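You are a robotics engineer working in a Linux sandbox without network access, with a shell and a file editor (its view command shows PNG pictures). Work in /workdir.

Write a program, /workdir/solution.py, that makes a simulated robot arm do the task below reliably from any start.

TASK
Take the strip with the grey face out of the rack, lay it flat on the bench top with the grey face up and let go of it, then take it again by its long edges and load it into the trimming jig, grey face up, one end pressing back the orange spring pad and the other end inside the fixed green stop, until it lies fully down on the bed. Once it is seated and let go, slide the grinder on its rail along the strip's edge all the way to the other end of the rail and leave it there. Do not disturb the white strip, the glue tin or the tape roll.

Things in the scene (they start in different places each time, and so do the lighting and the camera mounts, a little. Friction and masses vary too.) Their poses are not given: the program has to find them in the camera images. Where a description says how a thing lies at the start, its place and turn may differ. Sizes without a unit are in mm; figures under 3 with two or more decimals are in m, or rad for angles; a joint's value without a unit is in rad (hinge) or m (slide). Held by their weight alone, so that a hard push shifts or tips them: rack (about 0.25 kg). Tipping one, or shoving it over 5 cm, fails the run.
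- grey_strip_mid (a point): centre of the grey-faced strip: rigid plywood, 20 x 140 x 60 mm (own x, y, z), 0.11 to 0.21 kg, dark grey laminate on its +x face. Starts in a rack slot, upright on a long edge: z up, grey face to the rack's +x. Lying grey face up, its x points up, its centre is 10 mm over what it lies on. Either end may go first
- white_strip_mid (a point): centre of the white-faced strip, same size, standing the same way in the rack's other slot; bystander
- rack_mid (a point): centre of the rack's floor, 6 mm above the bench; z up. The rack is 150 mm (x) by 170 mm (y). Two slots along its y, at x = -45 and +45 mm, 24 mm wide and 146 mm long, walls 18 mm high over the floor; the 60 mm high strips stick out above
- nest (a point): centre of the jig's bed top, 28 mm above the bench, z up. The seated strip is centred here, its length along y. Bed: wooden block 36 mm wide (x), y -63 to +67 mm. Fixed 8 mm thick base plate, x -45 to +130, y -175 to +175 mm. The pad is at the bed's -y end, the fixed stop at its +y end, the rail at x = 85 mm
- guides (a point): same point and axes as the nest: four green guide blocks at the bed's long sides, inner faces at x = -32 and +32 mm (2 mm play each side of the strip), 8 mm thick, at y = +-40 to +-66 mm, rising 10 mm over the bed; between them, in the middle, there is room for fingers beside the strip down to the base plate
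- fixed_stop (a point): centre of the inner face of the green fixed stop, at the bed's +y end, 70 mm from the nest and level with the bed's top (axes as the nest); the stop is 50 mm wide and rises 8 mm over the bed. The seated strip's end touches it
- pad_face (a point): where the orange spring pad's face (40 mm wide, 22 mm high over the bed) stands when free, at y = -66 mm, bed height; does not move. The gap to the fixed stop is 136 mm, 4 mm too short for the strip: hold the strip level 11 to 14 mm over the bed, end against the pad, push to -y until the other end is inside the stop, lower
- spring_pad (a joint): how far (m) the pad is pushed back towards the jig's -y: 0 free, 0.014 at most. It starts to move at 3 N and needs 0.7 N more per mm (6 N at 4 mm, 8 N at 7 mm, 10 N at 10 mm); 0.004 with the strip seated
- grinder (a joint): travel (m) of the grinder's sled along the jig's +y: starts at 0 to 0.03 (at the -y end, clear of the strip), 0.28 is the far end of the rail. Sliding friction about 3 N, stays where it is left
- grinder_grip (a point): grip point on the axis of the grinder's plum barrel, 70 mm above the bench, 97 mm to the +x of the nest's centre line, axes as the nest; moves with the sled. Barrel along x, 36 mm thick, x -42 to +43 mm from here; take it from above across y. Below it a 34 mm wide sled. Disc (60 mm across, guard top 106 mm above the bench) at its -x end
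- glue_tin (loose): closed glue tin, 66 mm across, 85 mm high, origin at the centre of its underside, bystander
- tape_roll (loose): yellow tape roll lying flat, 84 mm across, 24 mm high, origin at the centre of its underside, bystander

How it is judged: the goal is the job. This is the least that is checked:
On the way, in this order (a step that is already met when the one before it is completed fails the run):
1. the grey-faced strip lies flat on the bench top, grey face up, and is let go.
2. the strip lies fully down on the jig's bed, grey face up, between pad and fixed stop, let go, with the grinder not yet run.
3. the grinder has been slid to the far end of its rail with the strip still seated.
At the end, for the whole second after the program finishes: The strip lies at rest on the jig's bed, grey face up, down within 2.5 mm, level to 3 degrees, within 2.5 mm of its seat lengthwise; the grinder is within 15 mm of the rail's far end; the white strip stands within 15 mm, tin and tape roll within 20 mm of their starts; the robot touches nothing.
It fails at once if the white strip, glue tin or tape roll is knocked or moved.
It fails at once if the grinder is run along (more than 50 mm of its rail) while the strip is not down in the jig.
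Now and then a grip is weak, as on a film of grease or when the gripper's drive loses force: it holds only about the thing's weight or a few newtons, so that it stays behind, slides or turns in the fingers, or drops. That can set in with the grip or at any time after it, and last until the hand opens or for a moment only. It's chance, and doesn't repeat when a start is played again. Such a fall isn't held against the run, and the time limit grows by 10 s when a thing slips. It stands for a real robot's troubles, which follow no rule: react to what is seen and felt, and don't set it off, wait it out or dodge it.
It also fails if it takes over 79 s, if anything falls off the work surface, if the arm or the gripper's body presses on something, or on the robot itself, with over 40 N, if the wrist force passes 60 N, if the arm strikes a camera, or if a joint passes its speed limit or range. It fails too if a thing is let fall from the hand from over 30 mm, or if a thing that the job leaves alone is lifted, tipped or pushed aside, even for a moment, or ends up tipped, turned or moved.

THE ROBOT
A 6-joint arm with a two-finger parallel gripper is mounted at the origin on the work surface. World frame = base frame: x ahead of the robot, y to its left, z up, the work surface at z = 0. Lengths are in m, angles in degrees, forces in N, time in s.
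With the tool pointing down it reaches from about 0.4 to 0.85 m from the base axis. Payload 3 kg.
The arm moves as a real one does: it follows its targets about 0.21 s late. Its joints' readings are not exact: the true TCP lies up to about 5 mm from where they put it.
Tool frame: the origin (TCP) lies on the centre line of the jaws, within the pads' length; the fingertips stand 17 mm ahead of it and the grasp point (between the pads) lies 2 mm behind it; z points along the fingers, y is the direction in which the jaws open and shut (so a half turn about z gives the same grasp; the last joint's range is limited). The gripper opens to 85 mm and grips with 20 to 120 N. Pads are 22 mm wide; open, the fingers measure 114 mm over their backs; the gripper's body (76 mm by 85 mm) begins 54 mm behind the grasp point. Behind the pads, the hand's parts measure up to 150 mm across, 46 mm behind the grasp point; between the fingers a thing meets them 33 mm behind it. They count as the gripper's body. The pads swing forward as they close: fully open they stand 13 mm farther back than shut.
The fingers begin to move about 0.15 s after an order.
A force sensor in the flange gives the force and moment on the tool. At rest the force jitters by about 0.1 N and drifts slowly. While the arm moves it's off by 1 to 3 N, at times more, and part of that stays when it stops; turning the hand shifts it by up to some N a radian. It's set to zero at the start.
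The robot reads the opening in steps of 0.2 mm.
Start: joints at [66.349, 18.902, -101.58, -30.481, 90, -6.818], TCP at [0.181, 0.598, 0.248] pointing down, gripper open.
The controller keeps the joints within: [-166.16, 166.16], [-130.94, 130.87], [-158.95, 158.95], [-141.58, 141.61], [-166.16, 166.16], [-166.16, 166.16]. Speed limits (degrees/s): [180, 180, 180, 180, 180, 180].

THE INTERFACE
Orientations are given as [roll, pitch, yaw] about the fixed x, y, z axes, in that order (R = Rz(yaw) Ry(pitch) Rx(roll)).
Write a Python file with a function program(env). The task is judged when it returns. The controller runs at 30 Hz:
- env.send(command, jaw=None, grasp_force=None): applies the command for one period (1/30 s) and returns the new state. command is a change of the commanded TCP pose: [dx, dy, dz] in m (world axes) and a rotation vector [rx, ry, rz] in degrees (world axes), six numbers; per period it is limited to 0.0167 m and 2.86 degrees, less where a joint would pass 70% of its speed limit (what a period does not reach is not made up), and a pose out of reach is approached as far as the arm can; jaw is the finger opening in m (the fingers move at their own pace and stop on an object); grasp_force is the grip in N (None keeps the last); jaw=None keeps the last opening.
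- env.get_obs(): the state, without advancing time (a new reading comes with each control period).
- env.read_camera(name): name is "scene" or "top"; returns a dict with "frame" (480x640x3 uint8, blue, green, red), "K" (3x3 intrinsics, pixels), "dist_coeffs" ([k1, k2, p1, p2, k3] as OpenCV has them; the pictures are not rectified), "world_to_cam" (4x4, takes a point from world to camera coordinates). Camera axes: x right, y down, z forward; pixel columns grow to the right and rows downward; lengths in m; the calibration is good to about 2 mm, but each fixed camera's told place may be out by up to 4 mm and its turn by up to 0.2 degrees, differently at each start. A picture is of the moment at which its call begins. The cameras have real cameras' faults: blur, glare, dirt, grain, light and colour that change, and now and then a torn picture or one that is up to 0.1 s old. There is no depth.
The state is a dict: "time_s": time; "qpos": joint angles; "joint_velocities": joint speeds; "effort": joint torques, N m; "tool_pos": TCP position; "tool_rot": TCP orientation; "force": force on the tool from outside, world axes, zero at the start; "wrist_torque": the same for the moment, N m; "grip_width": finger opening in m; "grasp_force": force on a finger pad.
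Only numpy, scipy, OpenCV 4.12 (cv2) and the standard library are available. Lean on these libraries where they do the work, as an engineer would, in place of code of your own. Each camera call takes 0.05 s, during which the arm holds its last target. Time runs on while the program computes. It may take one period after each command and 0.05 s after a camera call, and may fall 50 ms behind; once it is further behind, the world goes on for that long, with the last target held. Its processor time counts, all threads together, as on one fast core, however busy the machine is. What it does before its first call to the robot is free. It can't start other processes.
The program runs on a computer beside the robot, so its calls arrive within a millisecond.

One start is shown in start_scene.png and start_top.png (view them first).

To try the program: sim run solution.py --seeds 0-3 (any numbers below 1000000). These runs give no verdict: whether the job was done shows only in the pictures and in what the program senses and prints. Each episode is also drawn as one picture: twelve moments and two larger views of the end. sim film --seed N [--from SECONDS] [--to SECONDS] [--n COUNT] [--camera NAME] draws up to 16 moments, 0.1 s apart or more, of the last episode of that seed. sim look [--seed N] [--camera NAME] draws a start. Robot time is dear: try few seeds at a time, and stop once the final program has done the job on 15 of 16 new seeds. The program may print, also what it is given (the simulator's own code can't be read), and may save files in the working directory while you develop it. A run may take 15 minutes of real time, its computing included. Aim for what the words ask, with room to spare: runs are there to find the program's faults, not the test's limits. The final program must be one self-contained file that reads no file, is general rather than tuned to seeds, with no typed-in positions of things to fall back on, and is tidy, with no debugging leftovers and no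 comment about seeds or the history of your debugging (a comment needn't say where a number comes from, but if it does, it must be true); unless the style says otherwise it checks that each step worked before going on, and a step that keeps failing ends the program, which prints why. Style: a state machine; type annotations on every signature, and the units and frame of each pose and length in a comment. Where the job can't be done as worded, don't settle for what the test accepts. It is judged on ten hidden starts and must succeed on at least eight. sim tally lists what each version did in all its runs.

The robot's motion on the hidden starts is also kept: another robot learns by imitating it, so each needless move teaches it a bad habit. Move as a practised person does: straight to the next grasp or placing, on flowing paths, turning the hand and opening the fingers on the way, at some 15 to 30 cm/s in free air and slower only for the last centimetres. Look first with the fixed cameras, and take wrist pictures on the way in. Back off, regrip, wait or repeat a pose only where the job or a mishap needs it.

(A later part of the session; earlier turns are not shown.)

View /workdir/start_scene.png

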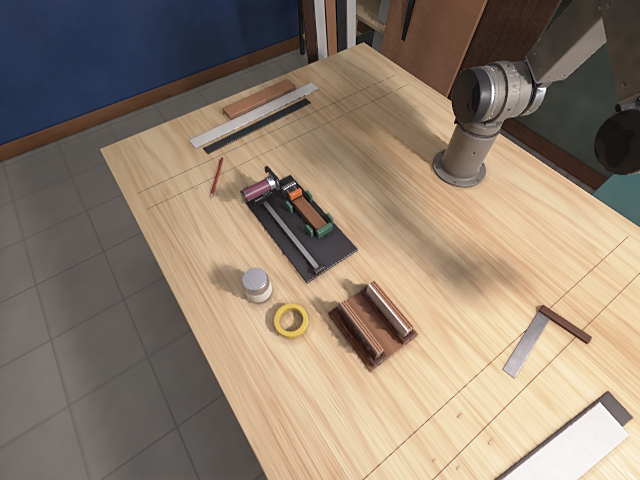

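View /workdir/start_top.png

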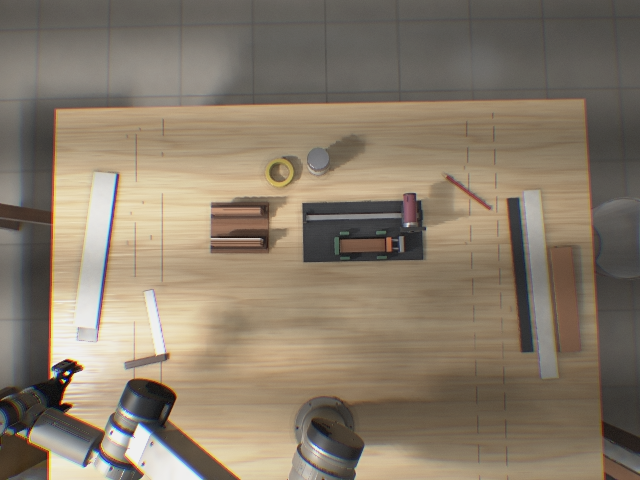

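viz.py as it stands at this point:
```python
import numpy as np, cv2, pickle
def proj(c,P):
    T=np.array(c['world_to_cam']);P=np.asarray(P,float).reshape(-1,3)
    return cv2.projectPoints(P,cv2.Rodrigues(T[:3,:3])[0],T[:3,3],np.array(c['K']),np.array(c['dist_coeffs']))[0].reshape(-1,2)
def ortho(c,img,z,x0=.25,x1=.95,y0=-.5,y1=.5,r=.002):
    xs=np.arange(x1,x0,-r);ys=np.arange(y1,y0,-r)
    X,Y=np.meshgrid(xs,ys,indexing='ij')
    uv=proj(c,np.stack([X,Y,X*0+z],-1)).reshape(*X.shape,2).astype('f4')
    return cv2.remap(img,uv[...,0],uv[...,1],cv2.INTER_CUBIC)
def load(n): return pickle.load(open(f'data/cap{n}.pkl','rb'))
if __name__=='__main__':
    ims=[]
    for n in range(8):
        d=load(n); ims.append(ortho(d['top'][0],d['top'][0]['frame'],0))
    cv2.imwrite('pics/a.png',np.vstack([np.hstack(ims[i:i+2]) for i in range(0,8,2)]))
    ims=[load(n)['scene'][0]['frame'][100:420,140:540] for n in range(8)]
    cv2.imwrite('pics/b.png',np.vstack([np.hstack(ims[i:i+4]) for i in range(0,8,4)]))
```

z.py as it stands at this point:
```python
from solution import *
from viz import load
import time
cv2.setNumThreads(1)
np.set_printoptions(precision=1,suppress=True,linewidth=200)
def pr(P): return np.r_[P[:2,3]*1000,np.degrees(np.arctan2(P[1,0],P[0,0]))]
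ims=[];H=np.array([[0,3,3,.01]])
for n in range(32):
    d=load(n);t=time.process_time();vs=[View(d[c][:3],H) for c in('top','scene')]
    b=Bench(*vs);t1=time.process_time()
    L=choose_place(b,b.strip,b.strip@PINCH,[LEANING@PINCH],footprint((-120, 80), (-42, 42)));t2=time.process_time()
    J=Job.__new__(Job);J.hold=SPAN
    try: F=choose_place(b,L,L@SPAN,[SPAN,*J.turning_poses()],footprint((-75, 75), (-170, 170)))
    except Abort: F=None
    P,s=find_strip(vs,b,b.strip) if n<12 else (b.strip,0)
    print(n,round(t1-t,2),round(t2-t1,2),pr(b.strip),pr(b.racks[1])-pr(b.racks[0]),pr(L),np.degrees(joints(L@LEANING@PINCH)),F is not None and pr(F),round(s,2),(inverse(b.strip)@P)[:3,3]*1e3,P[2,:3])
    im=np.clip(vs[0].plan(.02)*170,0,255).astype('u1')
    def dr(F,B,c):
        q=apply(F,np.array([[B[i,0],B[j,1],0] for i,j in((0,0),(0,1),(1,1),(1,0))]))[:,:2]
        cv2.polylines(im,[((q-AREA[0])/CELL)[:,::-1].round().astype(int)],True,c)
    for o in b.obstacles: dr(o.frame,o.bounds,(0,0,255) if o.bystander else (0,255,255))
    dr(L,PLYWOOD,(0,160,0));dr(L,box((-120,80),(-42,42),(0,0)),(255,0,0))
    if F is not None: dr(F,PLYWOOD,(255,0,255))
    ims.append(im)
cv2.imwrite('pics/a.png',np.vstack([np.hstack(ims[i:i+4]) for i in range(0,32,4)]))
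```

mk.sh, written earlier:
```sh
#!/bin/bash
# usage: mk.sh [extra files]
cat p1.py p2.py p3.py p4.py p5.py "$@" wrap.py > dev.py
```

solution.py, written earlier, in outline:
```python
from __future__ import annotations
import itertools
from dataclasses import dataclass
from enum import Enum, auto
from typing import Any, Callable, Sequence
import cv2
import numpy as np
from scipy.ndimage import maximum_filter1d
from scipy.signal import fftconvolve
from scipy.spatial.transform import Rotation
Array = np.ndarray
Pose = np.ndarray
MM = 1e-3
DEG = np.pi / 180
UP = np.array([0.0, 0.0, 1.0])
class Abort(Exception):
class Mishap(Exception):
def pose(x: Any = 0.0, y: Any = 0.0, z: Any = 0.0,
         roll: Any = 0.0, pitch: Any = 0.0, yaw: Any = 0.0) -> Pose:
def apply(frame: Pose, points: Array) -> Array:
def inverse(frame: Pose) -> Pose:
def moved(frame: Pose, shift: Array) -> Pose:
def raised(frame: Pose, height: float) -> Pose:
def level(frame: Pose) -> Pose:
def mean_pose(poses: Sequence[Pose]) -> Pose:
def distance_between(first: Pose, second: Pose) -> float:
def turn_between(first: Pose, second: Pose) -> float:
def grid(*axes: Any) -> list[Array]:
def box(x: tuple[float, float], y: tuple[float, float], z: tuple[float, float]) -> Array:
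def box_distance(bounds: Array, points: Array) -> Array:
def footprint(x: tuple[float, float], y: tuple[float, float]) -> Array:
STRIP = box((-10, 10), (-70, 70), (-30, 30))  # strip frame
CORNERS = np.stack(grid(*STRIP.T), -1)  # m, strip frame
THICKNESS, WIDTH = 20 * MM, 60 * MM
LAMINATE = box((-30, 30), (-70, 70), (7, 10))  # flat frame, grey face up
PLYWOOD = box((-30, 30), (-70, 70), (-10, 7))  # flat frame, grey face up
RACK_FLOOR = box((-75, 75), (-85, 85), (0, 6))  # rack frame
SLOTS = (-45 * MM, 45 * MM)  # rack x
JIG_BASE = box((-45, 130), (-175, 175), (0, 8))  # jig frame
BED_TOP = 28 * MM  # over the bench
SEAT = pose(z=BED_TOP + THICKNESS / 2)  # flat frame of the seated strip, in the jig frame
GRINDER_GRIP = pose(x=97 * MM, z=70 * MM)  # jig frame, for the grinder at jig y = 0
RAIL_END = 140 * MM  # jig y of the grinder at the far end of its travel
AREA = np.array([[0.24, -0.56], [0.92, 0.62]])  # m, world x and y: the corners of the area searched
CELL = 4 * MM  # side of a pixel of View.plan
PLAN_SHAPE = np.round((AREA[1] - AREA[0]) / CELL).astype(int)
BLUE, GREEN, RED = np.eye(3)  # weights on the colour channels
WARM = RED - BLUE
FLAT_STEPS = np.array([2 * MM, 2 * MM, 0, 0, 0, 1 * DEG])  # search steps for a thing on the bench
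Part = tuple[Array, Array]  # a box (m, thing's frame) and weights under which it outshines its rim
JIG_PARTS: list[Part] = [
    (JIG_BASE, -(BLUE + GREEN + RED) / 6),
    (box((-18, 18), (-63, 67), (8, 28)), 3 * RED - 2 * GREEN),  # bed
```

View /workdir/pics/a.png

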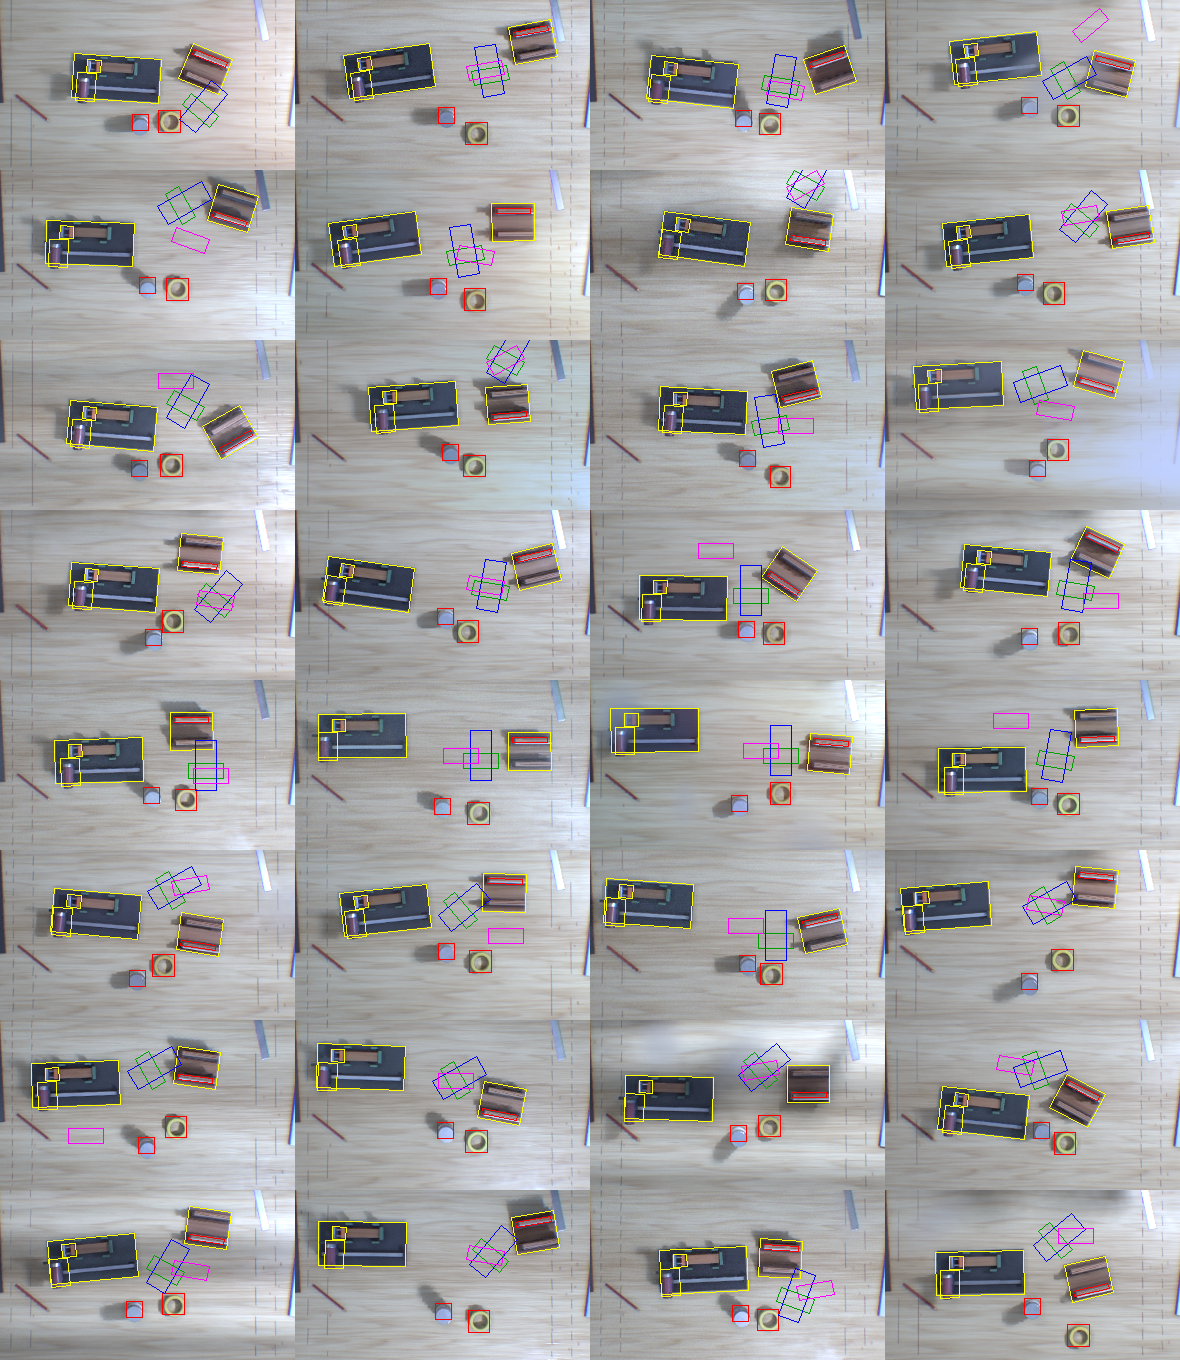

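```bash
cd /workdir; cat > z.py <<'E'
from solution import *
import pickle
np.set_printoptions(precision=2,suppress=True,linewidth=200)
def like(view,start,strip):
    pts=np.stack(grid(np.arange(-14,15,2),np.arange(-70,71,4),30),-1)*MM
    side=np.stack(grid(10,np.arange(-70,71,4),np.arange(0,30,6)),-1)*MM
    pts=np.vstack([pts,side])
    ref=start.sample(start.project(apply(strip,pts))[None]).reshape(-1)
    cur=view.sample(view.project(apply(strip@pose(*grid(np.arange(-3,4,1.5)*MM,0,0)),pts))).reshape(5,-1)
    return np.corrcoef(ref,cur)[0,1:].max()
for n in '1599 3969 2463 8689 1435'.split():
    log,pics,marks=pickle.load(open(f'data/run{n}.pkl','rb'));H=np.array([[0,3,3,.01]])
    V=lambda ps:View([q[3] for q in ps],H)
    st=[V(pics[:3]),V(pics[3:6])];vs=[V(pics[-6:-3]),V(pics[-3:])];b=Bench(*st);w=raised(b.obstacles[0].frame,.036)
    print(n,np.array([[like(vs[k],st[k],moved(s,b.offset(k,s))) for k in(0,1)] for s in(b.strip,w)]).ravel())
from viz import load
d=load(0);st=[View(d[c][:3],H) for c in('top','scene')];b=Bench(*st)
for o,s,t in pickle.load(open('data/ex1.pkl','rb'))[1]: print([like(View([r],H),st[k],moved(b.strip,b.offset(k,b.strip))) for k,r in enumerate((t,s))])
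E
OMP_NUM_THREADS=1 python3 z.py; ./mk.sh probe.py; sim run dev.py --seeds 12-15 | grep -v drawn
```

```text
1599 [0.41 0.71 0.97 0.97]
3969 [0.91 0.82 0.98 0.98]
2463 [-0.26  0.25  0.98  0.88]
8689 [0.48 0.85 0.95 0.98]
1435 [ 0.36 -0.17  0.78  0.93]
[np.float64(0.99771763468445), np.float64(0.9990878499015126)]
[np.float64(0.9979898104324103), np.float64(0.9988972819290929)]
[np.float64(0.9969572093797263), np.float64(0.9980352023798903)]
[np.float64(0.9978470401651504), np.float64(0.9992765334667726)]
[np.float64(0.9974958670318893), np.float64(0.9992303396310672)]
seed 12: stopped at 15.18 s: the program stopped with an error, or used up its computing time (15.18 s, 0.28 s of it while the program computed)
  peaks (forces smoothed over 0.04 s; joint_speed as a share of its limit): {'wrist_N': 18.51, 'joint_speed': 0.39}
  printed:
    Traceback (most recent call last):
      File "/workdir/dev.py", line 1253, in program
        try: _program(e)
             ~~~~~~~~^^^
      File "/workdir/dev.py", line 1188, in program
        Job(env).run()
        ~~~~~~~~~~~~^^
      File "/workdir/dev.py", line 807, in run
        state = steps[state]()
      File "/workdir/dev.py", line 1228, in h
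        s0=self.strip;r=g(self,*a,**k)
                        ~^^^^^^^^^^^^^
      File "/workdir/dev.py", line 966, in load
        height = self.lower_onto_bed(free)
      File "/workdir/dev.py", line 1228, in h
        s0=self.strip;r=g(self,*a,**k)
                        ~^^^^^^^^^^^^^
      File "/workdir/dev.py", line 1195, in _probe
        h=_low(self,free);arm=self.arm;c=arm.target.copy();arm.move(Via(raised(c,.006),.02));arm.hold(.3);out=[]
                                                                                             ^^^^^^^^
    AttributeError: 'Arm' object has no attribute 'hold'
     6.2 feel True 6.2 52.8
     8.0 laid [-0.5 -0.5  0.   0.   0.   0.1] 0.5978
     12.4 al [-1.1  4.9  0. ] 0.4277
    log 4498 pick@0.0 centre_on_strip@3.0 close@3.5 lay@3.8 lower_on_finger@6.2 check_laid@7.1 take@8.0 close@9.0 load@9.3 align@12.3 push_pad@12.4 lower_onto_bed@13.4
seed 13: stopped at 49.22 s: the program stopped with an error, or used up its computing time (49.22 s, 2.98 s of it while the program computed)
  peaks (forces smoothed over 0.04 s; joint_speed as a share of its limit): {'wrist_N': 36.13, 'joint_speed': 0.56}
  printed:
    Traceback (most recent call last):
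      File "/workdir/dev.py", line 1253, in program
        try: _program(e)
             ~~~~~~~~^^^
      File "/workdir/dev.py", line 1188, in program
        Job(env).run()
        ~~~~~~~~~~~~^^
      File "/workdir/dev.py", line 807, in run
        state = steps[state]()
      File "/workdir/dev.py", line 1228, in h
        s0=self.strip;r=g(self,*a,**k)
                        ~^^^^^^^^^^^^^
      File "/workdir/dev.py", line 966, in load
        height = self.lower_onto_bed(free)
      File "/workdir/dev.py", line 1228, in h
        s0=self.strip;r=g(self,*a,**k)
                        ~^^^^^^^^^^^^^
      File "/workdir/dev.py", line 1195, in _probe
        h=_low(self,free);arm=self.arm;c=arm.target.copy();arm.move(Via(raised(c,.006),.02));arm.hold(.3);out=[]
                                                                                             ^^^^^^^^
    AttributeError: 'Arm' object has no attribute 'hold'
     6.6 feel True 7.0 52.5
     8.6 laid [-0.6  0.5  0.   0.   0.   0.3] 0.6051
     12.9 al [6.9 0.8 0. ] 0.384
    LOAD: the strip does not go in between the guides.
     18.6 feel False 7.4 49.0
     20.9 found [ 419.9 -304.6   40.2    0.4   -0.1    0. ] 0.7693
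     20.9 resume PRESS [ 416.9 -294.6   35.9   -0.5   -0.     0.5] True False
     25.1 feel True 10.7 67.6
    PRESS: the hand struck something.
     27.6 found [ 419.8 -334.8   58.9    0.1    0.     0.2] 0.7496
     27.6 resume TAKE [ 417.1 -295.8   35.    -0.     1.     0.2] True False
    SET_DOWN: the grip is weak or the strip struck something.
     32.2 feel True 1.0 44.7
     34.4 found [ 418.4 -296.7   35.1    0.     1.     0.3] 0.7929
     34.4 resume TAKE [ 416.4 -295.7   35.5    0.     1.     0.8] True False
     41.8 feel True 13.7 17.7
     42.6 laid [-0.6  0.4  0.   0.   0.  -0.5] 0.7031
     46.5 al [-1.7  1.2  0. ] 0.419
    log 4626 pick@0.0 centre_on_strip@3.4 close@3.8 lay@4.1 lower_on_finger@6.6 check_laid@7.5 take@8.6 close@9.6 load@9.9 align@12.8 push_pad@12.9 lower_onto_bed@13.8 find@17.3 let_go@17.3 resume@20.9 press@20.9 find@25.4 let_go@25.4 resume@27.6 take@27.6 close@31.0 set_down@31.4 find@31.8 let_go@31.8 resume@34.4 take@34.4 close@38.1 set_down@38.4 check_laid@42.1 take@42.6 close@43.9 load@44.3 align@46.3 push_pad@46.5 lower_onto_bed@47.3
seed 14: stopped at 15.28 s: the program stopped with an error, or used up its computing time (15.28 s, 0.32 s of it while the program computed)
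  peaks (forces smoothed over 0.04 s; joint_speed as a share of its limit): {'wrist_N': 19.74, 'joint_speed': 0.52}
  printed:
    Traceback (most recent call last):
      File "/workdir/dev.py", line 1253, in program
        try: _program(e)
             ~~~~~~~~^^^
      File "/workdir/dev.py", line 1188, in program
        Job(env).run()
        ~~~~~~~~~~~~^^
      File "/workdir/dev.py", line 807, in run
        state = steps[state]()
      File "/workdir/dev.py", line 1228, in h
        s0=self.strip;r=g(self,*a,**k)
                        ~^^^^^^^^^^^^^
      File "/workdir/dev.py", line 966, in load
        height = self.lower_onto_bed(free)
      File "/workdir/dev.py", line 1228, in h
        s0=self.strip;r=g(self,*a,**k)
                        ~^^^^^^^^^^^^^
      File "/workdir/dev.py", line 1195, in _probe
        h=_low(self,free);arm=self.arm;c=arm.target.copy();arm.move(Via(raised(c,.006),.02));arm.hold(.3);out=[]
                                                                                             ^^^^^^^^
    AttributeError: 'Arm' object has no attribute 'hold'
     4.0 centred [ 6.4 -0.   0. ]
     7.0 feel True 6.6 53.0
     8.8 laid [-6.8 -7.2  0.   0.   0.   0.8] 0.5982
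     12.4 al [-4.4  6.7  0. ] 0.4796
    log 7022 pick@0.0 centre_on_strip@3.5 close@4.0 lay@4.3 lower_on_finger@7.0 check_laid@7.8 take@8.8 close@9.8 load@10.2 align@12.3 push_pad@12.4 lower_onto_bed@13.5
seed 15: stopped at 23.89 s: the program stopped with an error, or used up its computing time (23.89 s, 1.12 s of it while the program computed)
  peaks (forces smoothed over 0.04 s; joint_speed as a share of its limit): {'wrist_N': 18.92, 'joint_speed': 0.44}
  printed:
    Traceback (most recent call last):
      File "/workdir/dev.py", line 1253, in program
        try: _program(e)
             ~~~~~~~~^^^
      File "/workdir/dev.py", line 1188, in program
        Job(env).run()
        ~~~~~~~~~~~~^^
      File "/workdir/dev.py", line 807, in run
        state = steps[state]()
      File "/workdir/dev.py", line 1228, in h
        s0=self.strip;r=g(self,*a,**k)
                        ~^^^^^^^^^^^^^
      File "/workdir/dev.py", line 966, in load
        height = self.lower_onto_bed(free)
      File "/workdir/dev.py", line 1228, in h
        s0=self.strip;r=g(self,*a,**k)
                        ~^^^^^^^^^^^^^
      File "/workdir/dev.py", line 1195, in _probe
        h=_low(self,free);arm=self.arm;c=arm.target.copy();arm.move(Via(raised(c,.006),.02));arm.hold(.3);out=[]
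                                                                                             ^^^^^^^^
    AttributeError: 'Arm' object has no attribute 'hold'
     4.1 centred [3. 0. 0.]
    LAY: the grip is weak or the strip struck something.
     5.3 feel False 8.1 54.7
     7.7 found [530.7 273.   28.9   0.1   0.  -10.9] 0.3484
     7.7 resume PICK [527.8 273.2  36.    0.    0.  -10.9] True False
     15.1 feel True 11.7 52.6
     16.9 laid [-1.4 -2.7  0.   0.   0.   0.2] 0.672
     21.1 al [-3.3  6.   0. ] 0.4065
    log 0969 pick@0.0 centre_on_strip@3.4 close@4.1 lay@4.3 find@4.7 let_go@4.7 resume@7.7 pick@7.7 centre_on_strip@11.5 close@12.0 lay@12.2 lower_on_finger@15.1 check_laid@16.0 take@16.9 close@18.2 load@18.6 align@21.0 push_pad@21.1 lower_onto_bed@22.1
4 run
```

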